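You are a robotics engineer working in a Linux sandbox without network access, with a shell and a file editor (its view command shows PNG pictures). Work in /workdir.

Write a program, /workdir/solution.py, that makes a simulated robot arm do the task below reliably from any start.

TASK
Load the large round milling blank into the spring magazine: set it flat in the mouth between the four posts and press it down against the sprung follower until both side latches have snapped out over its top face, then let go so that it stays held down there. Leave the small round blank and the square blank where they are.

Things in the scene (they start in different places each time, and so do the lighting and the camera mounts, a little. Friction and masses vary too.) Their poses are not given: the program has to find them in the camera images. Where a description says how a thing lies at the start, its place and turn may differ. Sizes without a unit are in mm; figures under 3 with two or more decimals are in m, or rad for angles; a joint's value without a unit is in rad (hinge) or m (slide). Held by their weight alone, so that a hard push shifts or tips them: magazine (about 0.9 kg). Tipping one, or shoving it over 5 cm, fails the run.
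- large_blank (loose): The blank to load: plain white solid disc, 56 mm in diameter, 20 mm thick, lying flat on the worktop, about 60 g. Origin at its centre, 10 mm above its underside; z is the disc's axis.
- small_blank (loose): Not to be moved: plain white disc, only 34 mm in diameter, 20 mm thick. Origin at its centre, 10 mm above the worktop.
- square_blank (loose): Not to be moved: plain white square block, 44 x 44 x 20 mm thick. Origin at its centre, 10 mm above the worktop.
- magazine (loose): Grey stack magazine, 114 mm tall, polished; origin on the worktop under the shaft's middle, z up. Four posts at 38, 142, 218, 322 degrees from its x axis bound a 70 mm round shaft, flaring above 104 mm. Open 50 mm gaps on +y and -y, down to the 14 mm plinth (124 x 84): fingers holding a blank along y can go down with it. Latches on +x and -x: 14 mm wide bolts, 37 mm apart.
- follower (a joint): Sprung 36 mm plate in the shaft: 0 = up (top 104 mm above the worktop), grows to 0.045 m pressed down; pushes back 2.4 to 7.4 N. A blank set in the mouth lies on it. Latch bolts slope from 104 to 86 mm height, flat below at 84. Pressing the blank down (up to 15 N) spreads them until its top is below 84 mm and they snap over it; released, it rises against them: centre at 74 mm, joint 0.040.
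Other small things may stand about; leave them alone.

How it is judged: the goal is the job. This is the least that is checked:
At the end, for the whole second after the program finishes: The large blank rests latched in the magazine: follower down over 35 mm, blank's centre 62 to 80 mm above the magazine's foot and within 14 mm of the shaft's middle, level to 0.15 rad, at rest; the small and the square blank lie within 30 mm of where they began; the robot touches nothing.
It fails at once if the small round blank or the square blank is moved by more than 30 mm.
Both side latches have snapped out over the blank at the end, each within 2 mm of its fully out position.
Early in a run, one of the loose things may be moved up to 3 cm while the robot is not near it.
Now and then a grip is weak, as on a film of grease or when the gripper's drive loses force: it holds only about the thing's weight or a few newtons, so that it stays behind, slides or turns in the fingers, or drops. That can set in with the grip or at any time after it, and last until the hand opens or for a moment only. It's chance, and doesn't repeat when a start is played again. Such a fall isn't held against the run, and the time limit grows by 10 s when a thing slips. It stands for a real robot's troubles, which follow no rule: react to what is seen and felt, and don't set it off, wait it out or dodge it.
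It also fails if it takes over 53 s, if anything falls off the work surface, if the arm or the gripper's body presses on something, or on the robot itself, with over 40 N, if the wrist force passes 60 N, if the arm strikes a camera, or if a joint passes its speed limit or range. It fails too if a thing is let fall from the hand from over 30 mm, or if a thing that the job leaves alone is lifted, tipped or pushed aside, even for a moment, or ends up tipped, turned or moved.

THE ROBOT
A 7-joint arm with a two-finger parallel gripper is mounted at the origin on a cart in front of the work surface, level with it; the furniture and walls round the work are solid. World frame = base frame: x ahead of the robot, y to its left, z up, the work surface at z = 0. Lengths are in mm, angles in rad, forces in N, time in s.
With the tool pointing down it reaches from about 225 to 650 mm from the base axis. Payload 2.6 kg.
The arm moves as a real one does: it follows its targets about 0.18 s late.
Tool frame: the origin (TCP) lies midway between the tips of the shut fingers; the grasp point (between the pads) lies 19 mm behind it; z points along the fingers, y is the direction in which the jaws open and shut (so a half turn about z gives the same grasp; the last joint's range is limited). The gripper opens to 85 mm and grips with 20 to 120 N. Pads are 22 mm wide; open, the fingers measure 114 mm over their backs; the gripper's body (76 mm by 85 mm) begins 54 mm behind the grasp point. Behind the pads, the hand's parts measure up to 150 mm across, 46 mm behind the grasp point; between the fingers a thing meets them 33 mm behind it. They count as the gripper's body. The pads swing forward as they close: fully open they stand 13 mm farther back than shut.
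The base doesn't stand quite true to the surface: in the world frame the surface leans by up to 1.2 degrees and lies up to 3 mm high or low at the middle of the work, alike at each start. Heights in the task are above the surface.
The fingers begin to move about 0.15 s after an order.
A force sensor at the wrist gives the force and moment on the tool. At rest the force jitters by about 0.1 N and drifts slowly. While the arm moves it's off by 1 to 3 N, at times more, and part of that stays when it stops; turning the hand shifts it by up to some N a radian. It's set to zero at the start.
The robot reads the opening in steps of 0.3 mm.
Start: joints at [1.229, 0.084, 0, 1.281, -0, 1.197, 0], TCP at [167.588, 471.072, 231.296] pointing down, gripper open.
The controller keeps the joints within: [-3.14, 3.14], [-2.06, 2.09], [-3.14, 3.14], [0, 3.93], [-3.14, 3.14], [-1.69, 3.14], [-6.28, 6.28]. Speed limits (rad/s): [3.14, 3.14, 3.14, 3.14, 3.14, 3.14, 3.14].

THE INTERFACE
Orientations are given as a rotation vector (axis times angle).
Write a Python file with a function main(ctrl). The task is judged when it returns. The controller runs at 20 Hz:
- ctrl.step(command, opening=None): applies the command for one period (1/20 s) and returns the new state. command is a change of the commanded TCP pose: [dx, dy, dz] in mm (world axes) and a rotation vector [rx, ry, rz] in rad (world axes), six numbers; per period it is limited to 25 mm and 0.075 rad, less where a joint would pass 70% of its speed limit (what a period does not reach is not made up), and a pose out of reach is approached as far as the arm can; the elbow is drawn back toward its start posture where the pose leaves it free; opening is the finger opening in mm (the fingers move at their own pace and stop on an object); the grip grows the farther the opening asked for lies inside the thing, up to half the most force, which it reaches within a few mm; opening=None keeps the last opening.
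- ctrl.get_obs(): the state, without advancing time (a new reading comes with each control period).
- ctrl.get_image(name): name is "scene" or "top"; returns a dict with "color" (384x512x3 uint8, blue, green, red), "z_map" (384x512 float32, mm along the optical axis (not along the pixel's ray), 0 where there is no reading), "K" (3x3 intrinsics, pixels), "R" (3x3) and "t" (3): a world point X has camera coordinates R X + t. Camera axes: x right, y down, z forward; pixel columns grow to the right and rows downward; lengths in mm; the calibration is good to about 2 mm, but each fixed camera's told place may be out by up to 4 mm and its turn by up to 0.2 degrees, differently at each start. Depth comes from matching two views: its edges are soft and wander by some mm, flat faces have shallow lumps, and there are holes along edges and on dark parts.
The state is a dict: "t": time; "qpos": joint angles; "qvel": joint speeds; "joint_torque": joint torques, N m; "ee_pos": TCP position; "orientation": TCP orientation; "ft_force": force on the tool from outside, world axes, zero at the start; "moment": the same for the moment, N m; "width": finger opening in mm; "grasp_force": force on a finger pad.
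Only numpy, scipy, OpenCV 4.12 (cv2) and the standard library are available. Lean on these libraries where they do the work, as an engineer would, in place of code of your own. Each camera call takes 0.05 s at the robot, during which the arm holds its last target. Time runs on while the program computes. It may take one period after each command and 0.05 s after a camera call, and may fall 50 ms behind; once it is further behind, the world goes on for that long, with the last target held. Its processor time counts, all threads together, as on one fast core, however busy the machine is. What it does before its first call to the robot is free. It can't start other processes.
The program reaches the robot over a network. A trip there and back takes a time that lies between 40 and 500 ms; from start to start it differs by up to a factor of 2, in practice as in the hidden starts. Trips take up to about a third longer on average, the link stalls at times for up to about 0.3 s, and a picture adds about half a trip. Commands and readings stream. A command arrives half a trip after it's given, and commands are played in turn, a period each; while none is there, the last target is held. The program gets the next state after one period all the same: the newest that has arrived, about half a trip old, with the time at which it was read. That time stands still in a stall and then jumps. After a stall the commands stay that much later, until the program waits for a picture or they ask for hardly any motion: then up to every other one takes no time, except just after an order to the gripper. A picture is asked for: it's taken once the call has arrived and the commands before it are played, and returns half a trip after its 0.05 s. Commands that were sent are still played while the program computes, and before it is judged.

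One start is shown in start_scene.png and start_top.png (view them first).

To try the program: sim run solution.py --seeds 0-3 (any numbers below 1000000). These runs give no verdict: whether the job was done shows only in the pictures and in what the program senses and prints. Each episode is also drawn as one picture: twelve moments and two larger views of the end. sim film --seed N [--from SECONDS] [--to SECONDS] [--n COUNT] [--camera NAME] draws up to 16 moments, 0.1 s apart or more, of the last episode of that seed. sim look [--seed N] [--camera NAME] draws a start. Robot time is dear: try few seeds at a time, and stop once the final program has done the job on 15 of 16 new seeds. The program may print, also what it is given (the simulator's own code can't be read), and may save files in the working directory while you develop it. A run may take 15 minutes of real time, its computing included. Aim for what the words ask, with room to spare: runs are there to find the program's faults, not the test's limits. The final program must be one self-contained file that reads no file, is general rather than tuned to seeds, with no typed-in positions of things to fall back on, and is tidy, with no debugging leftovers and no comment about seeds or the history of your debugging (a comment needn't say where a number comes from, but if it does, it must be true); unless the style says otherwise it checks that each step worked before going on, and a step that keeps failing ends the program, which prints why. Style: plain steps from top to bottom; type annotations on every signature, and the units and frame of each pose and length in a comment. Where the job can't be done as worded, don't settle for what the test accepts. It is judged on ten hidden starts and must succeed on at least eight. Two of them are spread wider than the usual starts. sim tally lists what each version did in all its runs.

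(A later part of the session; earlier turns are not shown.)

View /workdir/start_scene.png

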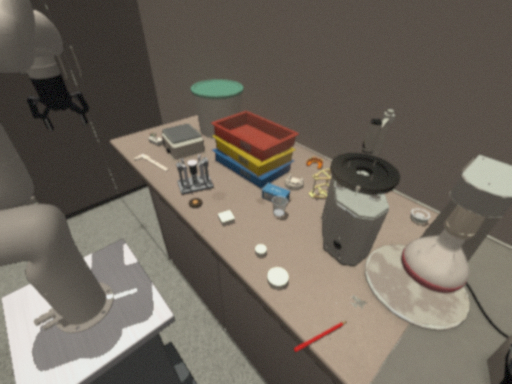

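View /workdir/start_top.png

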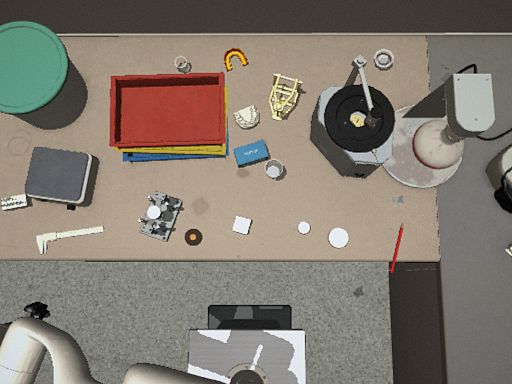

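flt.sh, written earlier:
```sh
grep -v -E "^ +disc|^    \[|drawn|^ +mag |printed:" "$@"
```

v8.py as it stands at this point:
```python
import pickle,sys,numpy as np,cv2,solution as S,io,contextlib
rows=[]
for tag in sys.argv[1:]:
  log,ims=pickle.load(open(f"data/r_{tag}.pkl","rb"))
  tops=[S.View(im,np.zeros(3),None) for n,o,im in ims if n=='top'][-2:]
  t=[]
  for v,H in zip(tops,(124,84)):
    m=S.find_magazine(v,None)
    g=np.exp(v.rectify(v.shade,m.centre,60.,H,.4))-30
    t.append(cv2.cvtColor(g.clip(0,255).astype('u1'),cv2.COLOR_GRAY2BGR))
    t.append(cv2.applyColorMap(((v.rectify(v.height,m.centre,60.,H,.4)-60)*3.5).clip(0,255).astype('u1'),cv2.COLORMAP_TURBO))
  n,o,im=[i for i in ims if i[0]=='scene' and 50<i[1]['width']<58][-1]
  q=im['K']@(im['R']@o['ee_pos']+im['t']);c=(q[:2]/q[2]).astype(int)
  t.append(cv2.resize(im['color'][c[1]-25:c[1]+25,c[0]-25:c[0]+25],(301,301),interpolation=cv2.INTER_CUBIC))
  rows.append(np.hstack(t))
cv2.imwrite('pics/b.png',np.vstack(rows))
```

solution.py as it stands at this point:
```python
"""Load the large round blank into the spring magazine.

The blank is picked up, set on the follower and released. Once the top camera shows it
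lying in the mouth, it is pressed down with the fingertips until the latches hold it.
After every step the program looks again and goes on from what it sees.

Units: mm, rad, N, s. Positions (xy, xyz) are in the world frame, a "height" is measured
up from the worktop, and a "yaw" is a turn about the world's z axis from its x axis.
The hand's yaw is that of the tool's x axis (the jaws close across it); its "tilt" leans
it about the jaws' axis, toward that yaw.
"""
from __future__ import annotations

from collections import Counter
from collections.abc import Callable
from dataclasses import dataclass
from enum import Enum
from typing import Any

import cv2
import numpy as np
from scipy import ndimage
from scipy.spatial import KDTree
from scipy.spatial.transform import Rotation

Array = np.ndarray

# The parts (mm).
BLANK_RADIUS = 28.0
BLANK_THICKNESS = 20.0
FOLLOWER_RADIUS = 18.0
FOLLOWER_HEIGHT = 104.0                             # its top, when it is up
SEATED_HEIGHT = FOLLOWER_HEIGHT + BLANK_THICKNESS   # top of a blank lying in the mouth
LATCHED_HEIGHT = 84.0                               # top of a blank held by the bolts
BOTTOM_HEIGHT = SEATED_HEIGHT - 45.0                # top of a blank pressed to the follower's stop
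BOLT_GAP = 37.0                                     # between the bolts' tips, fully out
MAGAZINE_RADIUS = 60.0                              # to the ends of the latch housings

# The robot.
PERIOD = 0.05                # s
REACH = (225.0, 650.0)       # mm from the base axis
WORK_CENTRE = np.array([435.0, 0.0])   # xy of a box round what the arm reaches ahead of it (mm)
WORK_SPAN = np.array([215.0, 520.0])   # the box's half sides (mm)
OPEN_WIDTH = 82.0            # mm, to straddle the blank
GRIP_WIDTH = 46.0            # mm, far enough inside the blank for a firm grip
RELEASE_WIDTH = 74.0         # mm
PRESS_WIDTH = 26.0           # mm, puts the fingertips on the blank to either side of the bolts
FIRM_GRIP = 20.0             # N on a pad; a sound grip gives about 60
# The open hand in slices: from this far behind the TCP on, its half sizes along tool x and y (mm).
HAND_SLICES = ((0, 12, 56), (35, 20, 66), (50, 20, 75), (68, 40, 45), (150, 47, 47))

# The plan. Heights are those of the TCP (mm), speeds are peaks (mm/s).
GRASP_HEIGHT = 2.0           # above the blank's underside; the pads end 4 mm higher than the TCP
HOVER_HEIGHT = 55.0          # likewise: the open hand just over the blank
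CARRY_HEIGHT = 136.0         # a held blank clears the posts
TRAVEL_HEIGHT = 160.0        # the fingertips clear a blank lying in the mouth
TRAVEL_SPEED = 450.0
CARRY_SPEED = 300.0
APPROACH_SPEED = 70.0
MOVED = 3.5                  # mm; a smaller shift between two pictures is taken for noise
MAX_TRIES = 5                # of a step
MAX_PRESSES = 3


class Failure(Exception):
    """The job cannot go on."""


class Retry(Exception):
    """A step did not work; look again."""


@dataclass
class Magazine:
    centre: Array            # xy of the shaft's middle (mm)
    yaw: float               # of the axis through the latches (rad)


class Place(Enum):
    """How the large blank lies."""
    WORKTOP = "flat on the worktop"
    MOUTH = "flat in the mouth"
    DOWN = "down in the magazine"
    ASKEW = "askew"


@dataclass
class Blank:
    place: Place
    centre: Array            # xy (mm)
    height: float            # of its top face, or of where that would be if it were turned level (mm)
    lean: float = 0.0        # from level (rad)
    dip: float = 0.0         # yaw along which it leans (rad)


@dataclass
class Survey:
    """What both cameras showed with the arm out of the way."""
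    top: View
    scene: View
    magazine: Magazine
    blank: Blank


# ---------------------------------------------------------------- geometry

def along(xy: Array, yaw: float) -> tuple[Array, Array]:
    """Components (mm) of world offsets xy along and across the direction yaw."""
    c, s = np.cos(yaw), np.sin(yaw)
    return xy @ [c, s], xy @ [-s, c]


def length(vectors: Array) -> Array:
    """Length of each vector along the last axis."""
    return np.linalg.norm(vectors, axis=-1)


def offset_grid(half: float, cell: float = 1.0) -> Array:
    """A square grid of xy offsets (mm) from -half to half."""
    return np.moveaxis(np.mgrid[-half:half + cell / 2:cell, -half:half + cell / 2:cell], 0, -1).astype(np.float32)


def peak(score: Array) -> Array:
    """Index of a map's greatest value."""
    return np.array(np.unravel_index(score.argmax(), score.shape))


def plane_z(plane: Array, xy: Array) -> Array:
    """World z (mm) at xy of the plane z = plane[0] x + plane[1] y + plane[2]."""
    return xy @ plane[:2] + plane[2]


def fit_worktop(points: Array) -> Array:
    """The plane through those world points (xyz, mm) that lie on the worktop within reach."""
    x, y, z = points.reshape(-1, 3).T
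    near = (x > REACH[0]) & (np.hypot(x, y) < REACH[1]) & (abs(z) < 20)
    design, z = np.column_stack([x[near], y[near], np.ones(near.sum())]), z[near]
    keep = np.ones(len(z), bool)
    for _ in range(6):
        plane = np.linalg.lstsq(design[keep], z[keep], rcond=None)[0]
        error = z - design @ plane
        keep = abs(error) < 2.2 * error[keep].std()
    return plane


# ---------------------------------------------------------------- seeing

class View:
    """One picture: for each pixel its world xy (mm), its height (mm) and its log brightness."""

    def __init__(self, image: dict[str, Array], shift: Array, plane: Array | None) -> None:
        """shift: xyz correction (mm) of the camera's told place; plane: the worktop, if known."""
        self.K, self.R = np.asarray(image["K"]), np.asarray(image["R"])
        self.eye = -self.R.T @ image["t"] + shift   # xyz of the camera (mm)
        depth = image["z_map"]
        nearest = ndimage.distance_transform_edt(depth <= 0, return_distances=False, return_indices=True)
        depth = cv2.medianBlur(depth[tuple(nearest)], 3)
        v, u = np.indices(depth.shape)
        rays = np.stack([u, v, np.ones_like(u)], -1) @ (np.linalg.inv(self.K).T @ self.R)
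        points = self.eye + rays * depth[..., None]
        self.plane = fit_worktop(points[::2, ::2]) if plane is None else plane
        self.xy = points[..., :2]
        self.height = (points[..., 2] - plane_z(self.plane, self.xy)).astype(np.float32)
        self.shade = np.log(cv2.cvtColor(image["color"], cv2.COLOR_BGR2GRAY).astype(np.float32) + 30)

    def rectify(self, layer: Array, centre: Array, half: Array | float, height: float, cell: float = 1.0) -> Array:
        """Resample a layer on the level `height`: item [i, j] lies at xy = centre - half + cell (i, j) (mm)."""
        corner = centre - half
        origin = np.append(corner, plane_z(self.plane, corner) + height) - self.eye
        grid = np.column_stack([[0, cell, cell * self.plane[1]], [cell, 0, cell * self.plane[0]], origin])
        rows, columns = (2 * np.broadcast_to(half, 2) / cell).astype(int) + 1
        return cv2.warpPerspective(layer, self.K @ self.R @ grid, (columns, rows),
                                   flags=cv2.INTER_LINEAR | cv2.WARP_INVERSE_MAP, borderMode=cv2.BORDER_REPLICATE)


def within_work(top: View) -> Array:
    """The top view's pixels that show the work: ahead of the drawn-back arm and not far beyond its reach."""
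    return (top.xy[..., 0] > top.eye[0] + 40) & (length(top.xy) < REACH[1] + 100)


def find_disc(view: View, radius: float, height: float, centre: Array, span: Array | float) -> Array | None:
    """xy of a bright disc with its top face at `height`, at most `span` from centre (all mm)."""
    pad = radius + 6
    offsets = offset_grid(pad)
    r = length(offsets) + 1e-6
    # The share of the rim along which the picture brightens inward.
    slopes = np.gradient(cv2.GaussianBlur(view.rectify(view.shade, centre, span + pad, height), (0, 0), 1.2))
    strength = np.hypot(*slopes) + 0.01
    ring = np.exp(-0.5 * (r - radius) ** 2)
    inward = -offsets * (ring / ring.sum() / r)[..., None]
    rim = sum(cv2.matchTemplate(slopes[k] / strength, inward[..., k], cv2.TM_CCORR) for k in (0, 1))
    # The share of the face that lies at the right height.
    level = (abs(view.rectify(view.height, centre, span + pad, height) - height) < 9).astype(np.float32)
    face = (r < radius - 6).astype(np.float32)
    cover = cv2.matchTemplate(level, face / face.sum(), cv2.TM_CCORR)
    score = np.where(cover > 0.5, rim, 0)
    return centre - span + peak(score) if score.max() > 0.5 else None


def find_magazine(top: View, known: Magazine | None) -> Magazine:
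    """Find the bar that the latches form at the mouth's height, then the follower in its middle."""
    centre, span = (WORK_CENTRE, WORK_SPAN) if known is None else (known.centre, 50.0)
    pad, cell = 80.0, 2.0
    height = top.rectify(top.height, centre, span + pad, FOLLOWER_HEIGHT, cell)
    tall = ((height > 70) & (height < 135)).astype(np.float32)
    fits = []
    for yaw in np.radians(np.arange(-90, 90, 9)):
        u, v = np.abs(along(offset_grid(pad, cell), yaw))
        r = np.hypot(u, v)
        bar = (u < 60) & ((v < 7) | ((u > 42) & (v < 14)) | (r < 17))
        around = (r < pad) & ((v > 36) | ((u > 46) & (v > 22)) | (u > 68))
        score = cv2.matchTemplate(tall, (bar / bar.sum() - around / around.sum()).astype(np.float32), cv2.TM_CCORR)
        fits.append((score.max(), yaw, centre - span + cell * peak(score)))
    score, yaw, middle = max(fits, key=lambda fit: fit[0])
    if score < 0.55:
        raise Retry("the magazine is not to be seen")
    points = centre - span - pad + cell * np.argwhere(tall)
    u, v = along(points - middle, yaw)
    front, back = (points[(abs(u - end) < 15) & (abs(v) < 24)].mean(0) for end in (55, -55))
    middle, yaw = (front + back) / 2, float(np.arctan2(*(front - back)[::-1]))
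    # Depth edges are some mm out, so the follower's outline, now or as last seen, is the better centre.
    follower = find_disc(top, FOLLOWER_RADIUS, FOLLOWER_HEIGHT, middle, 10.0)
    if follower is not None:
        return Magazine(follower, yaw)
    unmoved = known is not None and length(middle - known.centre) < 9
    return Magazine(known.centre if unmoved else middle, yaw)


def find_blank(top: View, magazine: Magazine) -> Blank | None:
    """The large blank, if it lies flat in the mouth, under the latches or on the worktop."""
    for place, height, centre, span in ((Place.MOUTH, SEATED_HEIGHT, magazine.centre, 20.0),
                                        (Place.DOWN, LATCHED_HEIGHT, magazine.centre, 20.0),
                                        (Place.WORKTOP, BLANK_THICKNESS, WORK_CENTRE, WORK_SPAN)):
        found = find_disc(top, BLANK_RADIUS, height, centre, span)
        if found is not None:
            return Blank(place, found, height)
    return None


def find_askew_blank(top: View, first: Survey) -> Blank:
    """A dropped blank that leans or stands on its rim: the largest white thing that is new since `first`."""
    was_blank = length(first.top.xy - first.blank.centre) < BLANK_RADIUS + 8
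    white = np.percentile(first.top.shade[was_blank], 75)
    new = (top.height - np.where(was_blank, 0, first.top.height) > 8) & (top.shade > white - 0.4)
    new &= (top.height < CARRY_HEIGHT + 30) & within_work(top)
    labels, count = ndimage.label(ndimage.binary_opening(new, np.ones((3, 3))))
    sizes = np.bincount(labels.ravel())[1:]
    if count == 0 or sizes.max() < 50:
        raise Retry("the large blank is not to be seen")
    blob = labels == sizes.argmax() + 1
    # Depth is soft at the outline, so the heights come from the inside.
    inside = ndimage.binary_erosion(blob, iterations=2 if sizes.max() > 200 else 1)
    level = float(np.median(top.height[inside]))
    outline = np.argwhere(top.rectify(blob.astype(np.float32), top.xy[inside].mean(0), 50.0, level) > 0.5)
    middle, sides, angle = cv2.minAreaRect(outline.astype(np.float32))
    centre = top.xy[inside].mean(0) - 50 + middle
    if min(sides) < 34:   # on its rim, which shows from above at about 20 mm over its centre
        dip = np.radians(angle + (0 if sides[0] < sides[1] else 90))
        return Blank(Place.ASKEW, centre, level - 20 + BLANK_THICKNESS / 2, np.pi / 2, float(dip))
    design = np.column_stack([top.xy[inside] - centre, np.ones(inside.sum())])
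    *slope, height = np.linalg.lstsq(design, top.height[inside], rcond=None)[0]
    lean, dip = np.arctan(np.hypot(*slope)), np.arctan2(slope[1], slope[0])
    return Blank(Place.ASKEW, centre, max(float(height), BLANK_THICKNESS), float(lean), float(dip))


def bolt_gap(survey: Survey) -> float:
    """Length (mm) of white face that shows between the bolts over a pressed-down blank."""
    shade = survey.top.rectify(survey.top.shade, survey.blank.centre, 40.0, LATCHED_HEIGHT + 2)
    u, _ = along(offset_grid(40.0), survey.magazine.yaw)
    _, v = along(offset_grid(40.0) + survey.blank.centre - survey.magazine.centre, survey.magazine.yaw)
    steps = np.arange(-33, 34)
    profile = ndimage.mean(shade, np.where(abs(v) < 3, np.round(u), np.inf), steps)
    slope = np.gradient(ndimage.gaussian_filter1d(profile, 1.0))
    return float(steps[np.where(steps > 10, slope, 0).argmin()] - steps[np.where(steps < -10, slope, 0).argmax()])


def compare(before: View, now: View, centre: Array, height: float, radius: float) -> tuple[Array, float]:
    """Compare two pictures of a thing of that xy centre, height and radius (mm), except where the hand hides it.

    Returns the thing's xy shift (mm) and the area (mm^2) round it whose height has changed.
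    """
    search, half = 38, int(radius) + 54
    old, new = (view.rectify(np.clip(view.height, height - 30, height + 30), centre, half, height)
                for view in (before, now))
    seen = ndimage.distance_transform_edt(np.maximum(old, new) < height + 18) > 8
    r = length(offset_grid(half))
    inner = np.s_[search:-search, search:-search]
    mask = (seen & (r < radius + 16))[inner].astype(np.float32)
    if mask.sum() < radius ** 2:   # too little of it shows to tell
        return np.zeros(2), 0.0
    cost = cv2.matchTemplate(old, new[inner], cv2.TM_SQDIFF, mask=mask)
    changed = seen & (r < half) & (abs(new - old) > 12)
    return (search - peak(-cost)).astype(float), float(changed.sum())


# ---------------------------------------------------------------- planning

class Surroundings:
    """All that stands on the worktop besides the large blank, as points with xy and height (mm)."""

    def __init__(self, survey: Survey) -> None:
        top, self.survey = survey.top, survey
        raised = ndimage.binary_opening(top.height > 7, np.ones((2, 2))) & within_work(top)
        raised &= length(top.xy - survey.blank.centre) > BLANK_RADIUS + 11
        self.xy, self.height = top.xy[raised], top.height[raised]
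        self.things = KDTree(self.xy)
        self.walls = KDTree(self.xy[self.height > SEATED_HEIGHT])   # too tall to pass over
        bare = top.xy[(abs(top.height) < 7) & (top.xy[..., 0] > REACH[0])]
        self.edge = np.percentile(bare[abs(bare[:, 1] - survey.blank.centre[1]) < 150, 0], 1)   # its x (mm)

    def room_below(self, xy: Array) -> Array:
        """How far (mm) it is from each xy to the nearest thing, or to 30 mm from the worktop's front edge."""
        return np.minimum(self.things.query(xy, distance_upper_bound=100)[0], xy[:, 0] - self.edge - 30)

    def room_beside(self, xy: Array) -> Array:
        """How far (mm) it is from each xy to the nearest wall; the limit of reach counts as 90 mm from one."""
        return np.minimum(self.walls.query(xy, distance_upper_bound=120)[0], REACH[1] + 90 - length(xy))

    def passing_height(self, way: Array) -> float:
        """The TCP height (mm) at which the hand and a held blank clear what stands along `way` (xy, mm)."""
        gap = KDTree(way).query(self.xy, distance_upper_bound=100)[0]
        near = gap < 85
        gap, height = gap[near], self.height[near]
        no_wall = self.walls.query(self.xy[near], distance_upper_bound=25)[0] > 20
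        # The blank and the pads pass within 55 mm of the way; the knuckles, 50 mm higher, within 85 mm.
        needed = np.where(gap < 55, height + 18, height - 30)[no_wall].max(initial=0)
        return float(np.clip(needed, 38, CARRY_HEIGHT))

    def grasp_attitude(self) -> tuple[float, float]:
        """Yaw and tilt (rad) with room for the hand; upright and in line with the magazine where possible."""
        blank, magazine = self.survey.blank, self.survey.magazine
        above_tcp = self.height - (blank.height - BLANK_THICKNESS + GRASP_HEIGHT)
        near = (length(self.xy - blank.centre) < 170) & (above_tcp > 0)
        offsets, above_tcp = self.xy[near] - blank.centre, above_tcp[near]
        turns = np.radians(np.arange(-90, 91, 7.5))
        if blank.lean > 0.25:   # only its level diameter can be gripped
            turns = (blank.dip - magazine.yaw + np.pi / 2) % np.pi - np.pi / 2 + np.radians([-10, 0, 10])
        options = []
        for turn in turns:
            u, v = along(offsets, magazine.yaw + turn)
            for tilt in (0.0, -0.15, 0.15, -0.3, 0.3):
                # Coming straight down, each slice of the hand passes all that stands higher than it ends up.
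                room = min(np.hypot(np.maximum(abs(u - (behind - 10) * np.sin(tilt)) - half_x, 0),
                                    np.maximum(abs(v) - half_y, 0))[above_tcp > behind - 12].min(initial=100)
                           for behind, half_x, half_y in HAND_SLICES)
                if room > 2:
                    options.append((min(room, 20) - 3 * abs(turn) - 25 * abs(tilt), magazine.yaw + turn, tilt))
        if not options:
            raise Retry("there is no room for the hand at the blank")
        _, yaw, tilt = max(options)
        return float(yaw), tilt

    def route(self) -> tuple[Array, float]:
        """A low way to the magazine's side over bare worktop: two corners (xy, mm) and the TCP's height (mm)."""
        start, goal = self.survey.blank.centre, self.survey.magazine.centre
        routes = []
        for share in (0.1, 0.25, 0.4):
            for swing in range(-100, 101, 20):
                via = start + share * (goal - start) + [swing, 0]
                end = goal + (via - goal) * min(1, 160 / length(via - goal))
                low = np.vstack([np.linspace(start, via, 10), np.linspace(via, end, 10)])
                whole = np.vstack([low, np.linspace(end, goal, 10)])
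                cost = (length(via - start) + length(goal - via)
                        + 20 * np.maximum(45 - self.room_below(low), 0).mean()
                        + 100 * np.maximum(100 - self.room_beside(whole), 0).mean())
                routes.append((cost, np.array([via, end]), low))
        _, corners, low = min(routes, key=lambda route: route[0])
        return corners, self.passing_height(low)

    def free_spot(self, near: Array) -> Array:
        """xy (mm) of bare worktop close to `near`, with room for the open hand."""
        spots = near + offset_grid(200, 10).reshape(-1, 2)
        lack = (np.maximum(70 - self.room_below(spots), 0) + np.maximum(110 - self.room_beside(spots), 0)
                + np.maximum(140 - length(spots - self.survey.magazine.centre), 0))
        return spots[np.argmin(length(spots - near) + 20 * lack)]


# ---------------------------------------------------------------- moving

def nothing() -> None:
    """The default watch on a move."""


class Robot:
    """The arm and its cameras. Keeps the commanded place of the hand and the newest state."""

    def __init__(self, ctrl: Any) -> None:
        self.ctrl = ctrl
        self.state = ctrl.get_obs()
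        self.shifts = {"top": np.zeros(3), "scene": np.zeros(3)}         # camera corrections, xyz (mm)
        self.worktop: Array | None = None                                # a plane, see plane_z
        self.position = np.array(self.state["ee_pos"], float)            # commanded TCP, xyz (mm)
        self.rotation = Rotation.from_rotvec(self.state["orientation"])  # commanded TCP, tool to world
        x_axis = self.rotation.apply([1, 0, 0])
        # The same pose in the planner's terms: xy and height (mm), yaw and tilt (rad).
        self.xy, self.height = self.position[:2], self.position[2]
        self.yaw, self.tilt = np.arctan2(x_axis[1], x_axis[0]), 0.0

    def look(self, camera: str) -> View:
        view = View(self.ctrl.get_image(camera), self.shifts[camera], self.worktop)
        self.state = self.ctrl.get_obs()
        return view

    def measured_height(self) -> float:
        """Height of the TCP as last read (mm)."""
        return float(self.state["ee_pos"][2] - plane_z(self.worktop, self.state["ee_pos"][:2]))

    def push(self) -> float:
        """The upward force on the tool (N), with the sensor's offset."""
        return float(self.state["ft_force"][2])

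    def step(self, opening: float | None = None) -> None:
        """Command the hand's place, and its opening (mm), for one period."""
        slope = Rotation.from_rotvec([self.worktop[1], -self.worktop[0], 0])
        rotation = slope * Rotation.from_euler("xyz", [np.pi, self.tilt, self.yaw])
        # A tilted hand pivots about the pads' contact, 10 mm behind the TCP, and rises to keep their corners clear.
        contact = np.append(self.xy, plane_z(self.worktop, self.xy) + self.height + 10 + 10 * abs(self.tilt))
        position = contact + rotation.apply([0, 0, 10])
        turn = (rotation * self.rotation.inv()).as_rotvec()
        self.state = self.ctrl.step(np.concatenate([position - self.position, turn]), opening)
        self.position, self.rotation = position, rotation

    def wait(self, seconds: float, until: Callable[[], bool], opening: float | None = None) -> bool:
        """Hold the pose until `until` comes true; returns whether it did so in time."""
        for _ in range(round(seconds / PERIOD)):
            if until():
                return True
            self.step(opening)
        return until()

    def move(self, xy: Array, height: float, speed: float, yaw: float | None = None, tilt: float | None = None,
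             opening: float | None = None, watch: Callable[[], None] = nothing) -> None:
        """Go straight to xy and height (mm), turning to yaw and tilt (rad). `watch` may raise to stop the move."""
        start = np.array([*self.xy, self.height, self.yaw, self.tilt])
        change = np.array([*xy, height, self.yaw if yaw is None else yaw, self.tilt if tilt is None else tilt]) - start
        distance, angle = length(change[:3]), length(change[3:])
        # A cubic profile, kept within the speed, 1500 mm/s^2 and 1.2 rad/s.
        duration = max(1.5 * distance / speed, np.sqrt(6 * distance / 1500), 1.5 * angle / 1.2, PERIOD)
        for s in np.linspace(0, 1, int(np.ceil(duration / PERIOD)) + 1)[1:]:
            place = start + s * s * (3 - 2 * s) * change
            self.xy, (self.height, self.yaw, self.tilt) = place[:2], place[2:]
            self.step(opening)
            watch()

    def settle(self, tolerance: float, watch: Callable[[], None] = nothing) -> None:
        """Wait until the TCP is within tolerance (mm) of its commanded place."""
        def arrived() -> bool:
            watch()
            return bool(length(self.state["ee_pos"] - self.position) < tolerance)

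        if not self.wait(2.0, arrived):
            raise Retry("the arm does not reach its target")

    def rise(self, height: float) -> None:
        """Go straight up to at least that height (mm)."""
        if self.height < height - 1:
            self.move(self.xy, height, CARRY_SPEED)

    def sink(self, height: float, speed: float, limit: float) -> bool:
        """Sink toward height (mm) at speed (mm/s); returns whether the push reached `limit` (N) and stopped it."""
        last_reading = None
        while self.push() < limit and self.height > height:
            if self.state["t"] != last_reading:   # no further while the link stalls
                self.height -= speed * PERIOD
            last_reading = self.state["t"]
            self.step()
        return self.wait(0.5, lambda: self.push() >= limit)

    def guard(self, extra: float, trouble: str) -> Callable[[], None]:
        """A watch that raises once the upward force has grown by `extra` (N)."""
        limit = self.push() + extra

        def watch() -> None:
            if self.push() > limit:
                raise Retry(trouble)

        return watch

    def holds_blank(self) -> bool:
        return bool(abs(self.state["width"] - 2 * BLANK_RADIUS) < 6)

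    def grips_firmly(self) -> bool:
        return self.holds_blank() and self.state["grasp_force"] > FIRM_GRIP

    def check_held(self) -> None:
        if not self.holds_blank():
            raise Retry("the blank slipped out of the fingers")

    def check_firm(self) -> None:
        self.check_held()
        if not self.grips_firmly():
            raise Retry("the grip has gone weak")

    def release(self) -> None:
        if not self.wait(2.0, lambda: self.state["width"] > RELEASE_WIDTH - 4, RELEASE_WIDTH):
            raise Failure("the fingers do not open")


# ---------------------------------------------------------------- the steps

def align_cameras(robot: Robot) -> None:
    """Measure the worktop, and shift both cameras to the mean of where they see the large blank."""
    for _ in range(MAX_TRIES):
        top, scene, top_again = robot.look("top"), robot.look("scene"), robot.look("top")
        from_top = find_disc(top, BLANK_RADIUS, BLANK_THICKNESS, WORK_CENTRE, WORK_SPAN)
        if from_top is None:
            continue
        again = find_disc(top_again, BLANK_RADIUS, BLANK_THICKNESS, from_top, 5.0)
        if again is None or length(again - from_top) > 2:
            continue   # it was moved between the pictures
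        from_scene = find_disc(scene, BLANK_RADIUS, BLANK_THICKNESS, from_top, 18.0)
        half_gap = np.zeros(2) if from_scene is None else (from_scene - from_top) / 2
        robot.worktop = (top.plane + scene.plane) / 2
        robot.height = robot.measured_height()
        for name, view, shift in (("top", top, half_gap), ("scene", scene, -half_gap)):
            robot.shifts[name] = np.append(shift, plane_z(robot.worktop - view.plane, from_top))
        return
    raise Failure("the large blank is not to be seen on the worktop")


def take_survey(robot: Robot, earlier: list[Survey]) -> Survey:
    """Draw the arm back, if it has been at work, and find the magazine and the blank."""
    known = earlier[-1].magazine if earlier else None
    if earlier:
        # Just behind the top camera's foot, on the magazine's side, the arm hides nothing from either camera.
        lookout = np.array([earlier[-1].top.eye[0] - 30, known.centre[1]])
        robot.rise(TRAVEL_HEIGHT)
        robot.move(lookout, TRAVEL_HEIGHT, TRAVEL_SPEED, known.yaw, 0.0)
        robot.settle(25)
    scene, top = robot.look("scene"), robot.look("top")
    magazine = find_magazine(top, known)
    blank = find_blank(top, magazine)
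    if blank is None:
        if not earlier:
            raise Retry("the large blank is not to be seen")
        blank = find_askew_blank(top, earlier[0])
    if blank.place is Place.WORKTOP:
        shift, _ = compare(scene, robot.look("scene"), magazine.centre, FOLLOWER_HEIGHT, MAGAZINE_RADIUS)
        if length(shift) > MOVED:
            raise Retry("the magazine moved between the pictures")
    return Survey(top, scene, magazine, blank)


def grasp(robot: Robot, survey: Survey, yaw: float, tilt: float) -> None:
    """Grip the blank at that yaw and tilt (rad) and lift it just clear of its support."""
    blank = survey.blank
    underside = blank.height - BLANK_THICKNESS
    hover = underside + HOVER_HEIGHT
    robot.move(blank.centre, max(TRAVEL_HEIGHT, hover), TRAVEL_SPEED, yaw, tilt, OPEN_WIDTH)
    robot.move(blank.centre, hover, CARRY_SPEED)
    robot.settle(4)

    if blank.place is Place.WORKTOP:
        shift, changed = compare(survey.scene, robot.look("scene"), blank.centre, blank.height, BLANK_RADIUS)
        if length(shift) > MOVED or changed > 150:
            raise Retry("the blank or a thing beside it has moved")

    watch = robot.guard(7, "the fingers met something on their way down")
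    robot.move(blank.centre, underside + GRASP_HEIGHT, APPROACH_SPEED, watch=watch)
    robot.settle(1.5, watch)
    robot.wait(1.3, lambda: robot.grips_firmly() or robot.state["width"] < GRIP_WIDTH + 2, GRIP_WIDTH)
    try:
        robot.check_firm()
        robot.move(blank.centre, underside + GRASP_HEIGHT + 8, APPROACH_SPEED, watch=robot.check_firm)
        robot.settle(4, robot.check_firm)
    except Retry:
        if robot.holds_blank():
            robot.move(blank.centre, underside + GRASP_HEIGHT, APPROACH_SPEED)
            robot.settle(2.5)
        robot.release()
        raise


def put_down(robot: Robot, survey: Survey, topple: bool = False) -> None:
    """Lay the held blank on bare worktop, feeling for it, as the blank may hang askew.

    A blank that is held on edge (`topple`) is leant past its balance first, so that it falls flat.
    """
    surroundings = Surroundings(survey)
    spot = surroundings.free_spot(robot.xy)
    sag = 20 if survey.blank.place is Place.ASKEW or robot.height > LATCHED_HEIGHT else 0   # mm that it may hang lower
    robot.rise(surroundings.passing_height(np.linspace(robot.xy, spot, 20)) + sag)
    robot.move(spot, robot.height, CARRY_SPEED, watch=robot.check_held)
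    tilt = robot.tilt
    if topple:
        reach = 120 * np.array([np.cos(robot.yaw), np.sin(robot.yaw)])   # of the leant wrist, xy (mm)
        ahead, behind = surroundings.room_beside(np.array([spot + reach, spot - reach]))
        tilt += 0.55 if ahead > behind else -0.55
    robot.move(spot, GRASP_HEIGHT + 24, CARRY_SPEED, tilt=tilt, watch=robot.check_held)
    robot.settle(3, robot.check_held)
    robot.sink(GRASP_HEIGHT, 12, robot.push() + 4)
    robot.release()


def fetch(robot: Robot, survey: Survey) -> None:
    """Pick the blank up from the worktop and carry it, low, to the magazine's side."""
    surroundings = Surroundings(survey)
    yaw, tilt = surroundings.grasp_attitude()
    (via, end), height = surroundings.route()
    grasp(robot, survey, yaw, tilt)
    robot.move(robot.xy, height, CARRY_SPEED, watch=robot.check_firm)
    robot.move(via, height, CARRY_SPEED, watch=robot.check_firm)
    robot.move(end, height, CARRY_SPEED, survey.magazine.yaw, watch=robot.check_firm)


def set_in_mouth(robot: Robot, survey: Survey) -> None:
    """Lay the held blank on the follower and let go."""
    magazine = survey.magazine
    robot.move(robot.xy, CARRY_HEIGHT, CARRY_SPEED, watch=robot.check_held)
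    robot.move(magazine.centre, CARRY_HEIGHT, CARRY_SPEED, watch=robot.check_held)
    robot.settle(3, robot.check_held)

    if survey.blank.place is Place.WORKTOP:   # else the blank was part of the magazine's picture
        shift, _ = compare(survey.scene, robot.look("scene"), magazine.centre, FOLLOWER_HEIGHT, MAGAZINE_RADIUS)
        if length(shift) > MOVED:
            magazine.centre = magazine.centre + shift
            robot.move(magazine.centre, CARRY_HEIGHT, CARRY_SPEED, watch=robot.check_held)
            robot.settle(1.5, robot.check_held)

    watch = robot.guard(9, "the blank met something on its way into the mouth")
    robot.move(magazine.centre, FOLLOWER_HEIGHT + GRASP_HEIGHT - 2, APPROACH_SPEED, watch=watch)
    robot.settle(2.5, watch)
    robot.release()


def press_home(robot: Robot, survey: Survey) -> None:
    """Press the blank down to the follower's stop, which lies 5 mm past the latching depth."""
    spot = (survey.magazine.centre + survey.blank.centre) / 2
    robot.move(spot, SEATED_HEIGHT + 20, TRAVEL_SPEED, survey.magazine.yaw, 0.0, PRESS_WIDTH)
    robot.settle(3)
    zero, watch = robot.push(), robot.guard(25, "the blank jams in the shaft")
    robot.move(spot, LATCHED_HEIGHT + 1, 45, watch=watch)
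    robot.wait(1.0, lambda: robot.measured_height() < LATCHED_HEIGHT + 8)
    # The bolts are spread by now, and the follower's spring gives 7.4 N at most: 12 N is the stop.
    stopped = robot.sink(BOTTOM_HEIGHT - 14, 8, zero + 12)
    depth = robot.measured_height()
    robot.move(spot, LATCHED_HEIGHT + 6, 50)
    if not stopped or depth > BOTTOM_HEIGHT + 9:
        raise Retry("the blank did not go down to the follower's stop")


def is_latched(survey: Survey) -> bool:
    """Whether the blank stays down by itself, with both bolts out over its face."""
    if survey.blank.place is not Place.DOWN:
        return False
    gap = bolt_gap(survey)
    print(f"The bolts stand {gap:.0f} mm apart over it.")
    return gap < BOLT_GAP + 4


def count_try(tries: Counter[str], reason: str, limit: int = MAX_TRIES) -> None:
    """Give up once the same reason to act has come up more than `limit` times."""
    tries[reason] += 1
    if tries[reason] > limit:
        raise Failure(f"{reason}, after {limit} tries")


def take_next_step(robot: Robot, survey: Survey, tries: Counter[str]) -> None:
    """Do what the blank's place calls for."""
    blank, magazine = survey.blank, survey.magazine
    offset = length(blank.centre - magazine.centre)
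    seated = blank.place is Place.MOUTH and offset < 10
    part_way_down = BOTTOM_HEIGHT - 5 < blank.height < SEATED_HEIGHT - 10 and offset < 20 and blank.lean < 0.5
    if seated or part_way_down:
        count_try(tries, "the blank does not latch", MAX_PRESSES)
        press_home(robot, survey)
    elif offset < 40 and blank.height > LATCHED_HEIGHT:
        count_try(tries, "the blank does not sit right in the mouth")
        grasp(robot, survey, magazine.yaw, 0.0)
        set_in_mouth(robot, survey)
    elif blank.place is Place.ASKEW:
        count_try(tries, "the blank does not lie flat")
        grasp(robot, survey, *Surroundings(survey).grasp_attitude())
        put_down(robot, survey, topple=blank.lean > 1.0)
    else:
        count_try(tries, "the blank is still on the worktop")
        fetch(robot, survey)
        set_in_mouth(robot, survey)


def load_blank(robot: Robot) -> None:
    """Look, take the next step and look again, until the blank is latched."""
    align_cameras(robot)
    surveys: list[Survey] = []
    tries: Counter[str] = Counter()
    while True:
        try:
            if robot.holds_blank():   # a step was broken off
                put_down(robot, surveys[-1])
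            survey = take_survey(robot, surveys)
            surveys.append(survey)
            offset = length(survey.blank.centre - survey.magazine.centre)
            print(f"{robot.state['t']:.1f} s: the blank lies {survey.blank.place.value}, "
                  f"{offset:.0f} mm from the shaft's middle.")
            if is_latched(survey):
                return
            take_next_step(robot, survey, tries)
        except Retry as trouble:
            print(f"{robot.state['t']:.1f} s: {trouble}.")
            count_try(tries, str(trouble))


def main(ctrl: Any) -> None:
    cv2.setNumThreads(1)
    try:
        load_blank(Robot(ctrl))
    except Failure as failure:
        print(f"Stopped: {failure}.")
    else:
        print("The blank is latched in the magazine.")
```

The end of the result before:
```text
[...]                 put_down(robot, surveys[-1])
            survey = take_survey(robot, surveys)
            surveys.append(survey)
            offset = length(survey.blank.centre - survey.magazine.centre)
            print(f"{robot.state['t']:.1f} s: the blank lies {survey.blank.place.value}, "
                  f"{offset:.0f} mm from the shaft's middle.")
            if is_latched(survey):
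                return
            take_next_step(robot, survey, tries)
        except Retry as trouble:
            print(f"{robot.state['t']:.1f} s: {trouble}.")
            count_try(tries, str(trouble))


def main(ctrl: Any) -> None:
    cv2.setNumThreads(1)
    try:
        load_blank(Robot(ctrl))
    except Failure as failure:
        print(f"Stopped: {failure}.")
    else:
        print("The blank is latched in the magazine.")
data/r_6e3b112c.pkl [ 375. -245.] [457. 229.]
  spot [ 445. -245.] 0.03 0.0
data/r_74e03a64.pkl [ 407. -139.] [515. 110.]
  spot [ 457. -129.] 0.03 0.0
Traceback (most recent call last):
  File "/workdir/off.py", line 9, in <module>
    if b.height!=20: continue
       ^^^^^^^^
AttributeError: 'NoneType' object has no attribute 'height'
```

```bash
cd /workdir; sim run solution.py --seeds 100-107 | tee f1.txt | grep -v printed:
```

```text
seed 100: ran (25.14 s, 0.13 s of it while the program computed)
  peaks (forces smoothed over 0.04 s; joint_speed as a share of its limit): {'wrist_N': 18.5, 'joint_speed': 0.33}
    1.8 s: the blank lies flat on the worktop, 275 mm from the shaft's middle.
    15.8 s: the blank lies flat in the mouth, 4 mm from the shaft's middle.
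    23.8 s: the blank lies down in the magazine, 4 mm from the shaft's middle.
    The bolts stand 38 mm apart over it.
    The blank is latched in the magazine.
seed 101: ran (27.69 s, 0.18 s of it while the program computed)
  peaks (forces smoothed over 0.04 s; joint_speed as a share of its limit): {'wrist_N': 17.27, 'joint_speed': 0.34}
    1.6 s: the blank lies flat on the worktop, 176 mm from the shaft's middle.
    5.0 s: the blank or a thing beside it has moved.
    7.9 s: the blank lies flat on the worktop, 187 mm from the shaft's middle.
    19.2 s: the blank lies flat in the mouth, 3 mm from the shaft's middle.
    26.3 s: the blank lies down in the magazine, 4 mm from the shaft's middle.
    The bolts stand 36 mm apart over it.
    The blank is latched in the magazine.
seed 102: ran (31.44 s, 0.22 s of it while the program computed)
  peaks (forces smoothed over 0.04 s; joint_speed as a share of its limit): {'wrist_N': 20.52, 'joint_speed': 0.34}
    1.8 s: the blank lies flat on the worktop, 380 mm from the shaft's middle.
    6.0 s: the blank or a thing beside it has moved.
    9.2 s: the blank lies flat on the worktop, 384 mm from the shaft's middle.
    22.0 s: the blank lies flat in the mouth, 0 mm from the shaft's middle.
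    30.1 s: the blank lies down in the magazine, 1 mm from the shaft's middle.
    The bolts stand 37 mm apart over it.
    The blank is latched in the magazine.
seed 103: ran (25.12 s, 0.08 s of it while the program computed)
  peaks (forces smoothed over 0.04 s; joint_speed as a share of its limit): {'wrist_N': 20.85, 'joint_speed': 0.35}
    1.5 s: the blank lies flat on the worktop, 522 mm from the shaft's middle.
    16.6 s: the blank lies flat in the mouth, 1 mm from the shaft's middle.
    23.8 s: the blank lies down in the magazine, 3 mm from the shaft's middle.
    The bolts stand 36 mm apart over it.
    The blank is latched in the magazine.
seed 104: ran (22.22 s, 0.08 s of it while the program computed)
  peaks (forces smoothed over 0.04 s; joint_speed as a share of its limit): {'wrist_N': 17.27, 'joint_speed': 0.33}
    1.2 s: the blank lies flat on the worktop, 332 mm from the shaft's middle.
    14.4 s: the blank lies flat in the mouth, 0 mm from the shaft's middle.
    20.9 s: the blank lies down in the magazine, 2 mm from the shaft's middle.
    The bolts stand 38 mm apart over it.
    The blank is latched in the magazine.
seed 105: ran (24.95 s, 0.08 s of it while the program computed)
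  peaks (forces smoothed over 0.04 s; joint_speed as a share of its limit): {'wrist_N': 19.78, 'joint_speed': 0.3}
    1.6 s: the blank lies flat on the worktop, 254 mm from the shaft's middle.
    16.0 s: the blank lies flat in the mouth, 3 mm from the shaft's middle.
    23.6 s: the blank lies down in the magazine, 5 mm from the shaft's middle.
    The bolts stand 35 mm apart over it.
    The blank is latched in the magazine.
seed 106: ran (67.75 s, 0.24 s of it while the program computed)
  peaks (forces smoothed over 0.04 s; joint_speed as a share of its limit): {'wrist_N': 23.72, 'joint_speed': 0.31}
    1.3 s: the blank lies flat on the worktop, 459 mm from the shaft's middle.
    8.4 s: the grip has gone weak.
    11.6 s: the blank lies flat on the worktop, 435 mm from the shaft's middle.
    17.8 s: the grip has gone weak.
    24.5 s: the blank lies flat on the worktop, 367 mm from the shaft's middle.
    30.5 s: the grip has gone weak.
    33.7 s: the blank lies flat on the worktop, 367 mm from the shaft's middle.
    45.3 s: the blank lies flat in the mouth, 3 mm from the shaft's middle.
    52.2 s: the blank lies down in the magazine, 5 mm from the shaft's middle.
    The bolts stand 55 mm apart over it.
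    59.5 s: the blank lies down in the magazine, 6 mm from the shaft's middle.
    The bolts stand 56 mm apart over it.
    66.4 s: the blank lies down in the magazine, 7 mm from the shaft's middle.
    The bolts stand 55 mm apart over it.
    Stopped: the blank does not latch, after 3 tries.
seed 107: ran (28.34 s, 0.21 s of it while the program computed)
  peaks (forces smoothed over 0.04 s; joint_speed as a share of its limit): {'wrist_N': 16.77, 'joint_speed': 0.34}
    1.5 s: the blank lies flat on the worktop, 359 mm from the shaft's middle.
    5.2 s: the blank or a thing beside it has moved.
    8.2 s: the blank lies flat on the worktop, 381 mm from the shaft's middle.
    20.6 s: the blank lies flat in the mouth, 2 mm from the shaft's middle.
    27.0 s: the blank lies down in the magazine, 3 mm from the shaft's middle.
    The bolts stand 36 mm apart over it.
    The blank is latched in the magazine.
seed 100 drawn, picture: /workdir/pics/film_32_100.png
seed 101 drawn, picture: /workdir/pics/film_32_101.png
seed 102 drawn, picture: /workdir/pics/film_32_102.png
seed 103 drawn, picture: /workdir/pics/film_32_103.png
seed 104 drawn, picture: /workdir/pics/film_32_104.png
seed 105 drawn, picture: /workdir/pics/film_32_105.png
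seed 106 drawn, picture: /workdir/pics/film_32_106.png
seed 107 drawn, picture: /workdir/pics/film_32_107.png
8 run
```

View /workdir/pics/film_32_106.png

```bash
cd /workdir; python3 -c "
import cv2
a=cv2.imread('pics/film_32_106.png');cv2.imwrite('pics/b.png',cv2.resize(a[825:1025,80:330],None,fx=4,fy=4,interpolation=cv2.INTER_CUBIC))"; cat solution.py wrap_tail.py | sed 's/^MAX_PRESSES = 3/MAX_PRESSES = 1/' > dev.py; sim run dev.py --seeds 106 | sh flt.sh
```

View /workdir/pics/b.png

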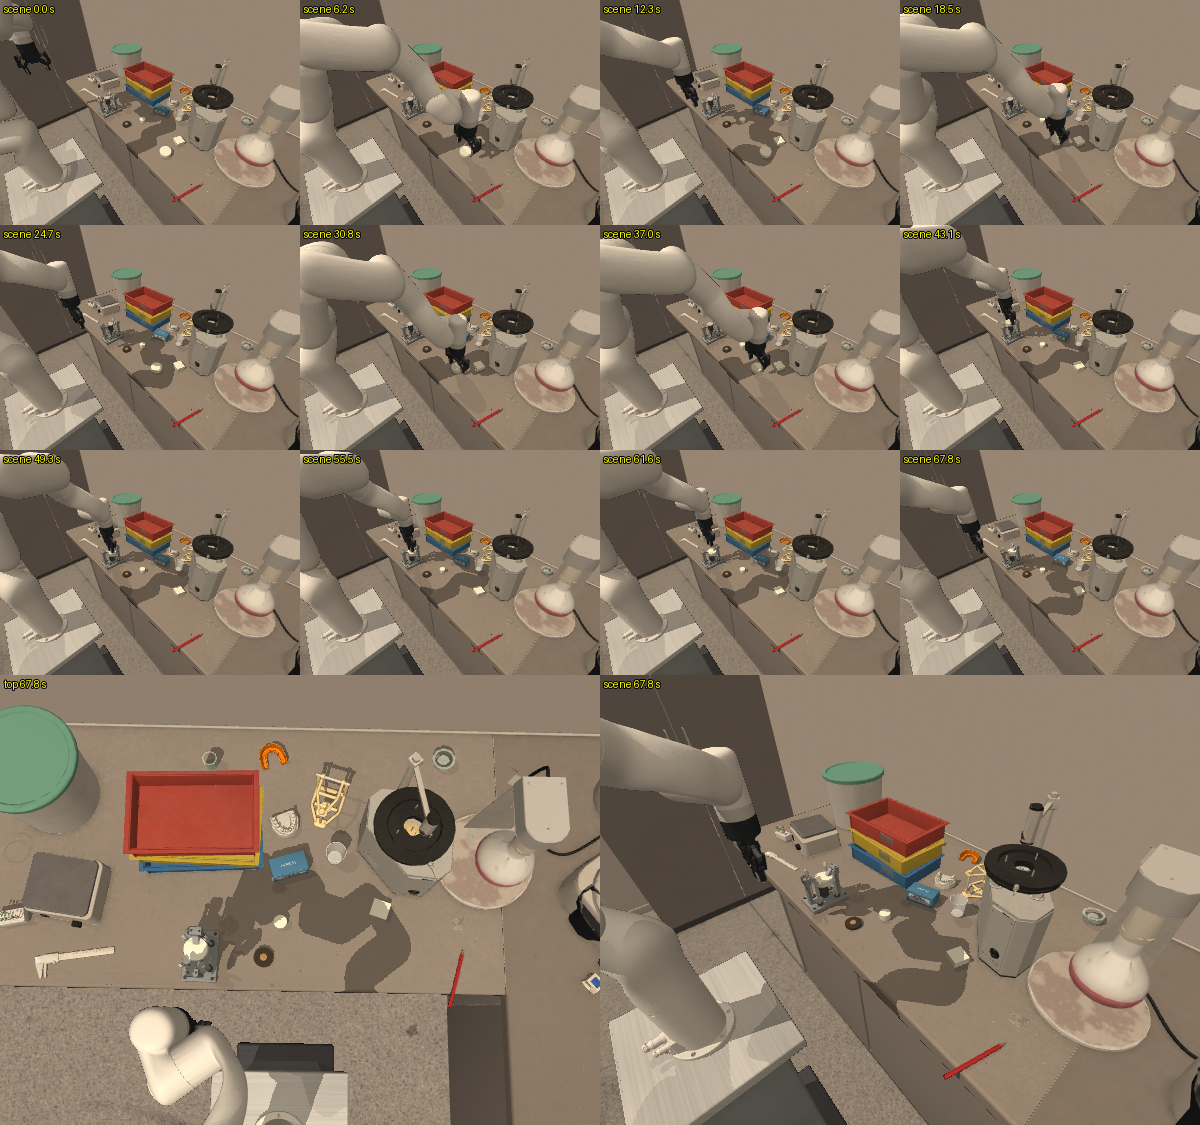

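```text
seed 106: ran (24.43 s, 0.21 s of it while the program computed)
  peaks (forces smoothed over 0.04 s; joint_speed as a share of its limit): {'wrist_N': 18.26, 'joint_speed': 0.27}
    1.3 s: the blank lies flat on the worktop, 459 mm from the shaft's middle.
    15.8 s: the blank lies flat in the mouth, 3 mm from the shaft's middle.
    23.0 s: the blank lies down in the magazine, 3 mm from the shaft's middle.
    The bolts stand 38 mm apart over it.
    The blank is latched in the magazine.
    log c21d1a0b
1 run
```

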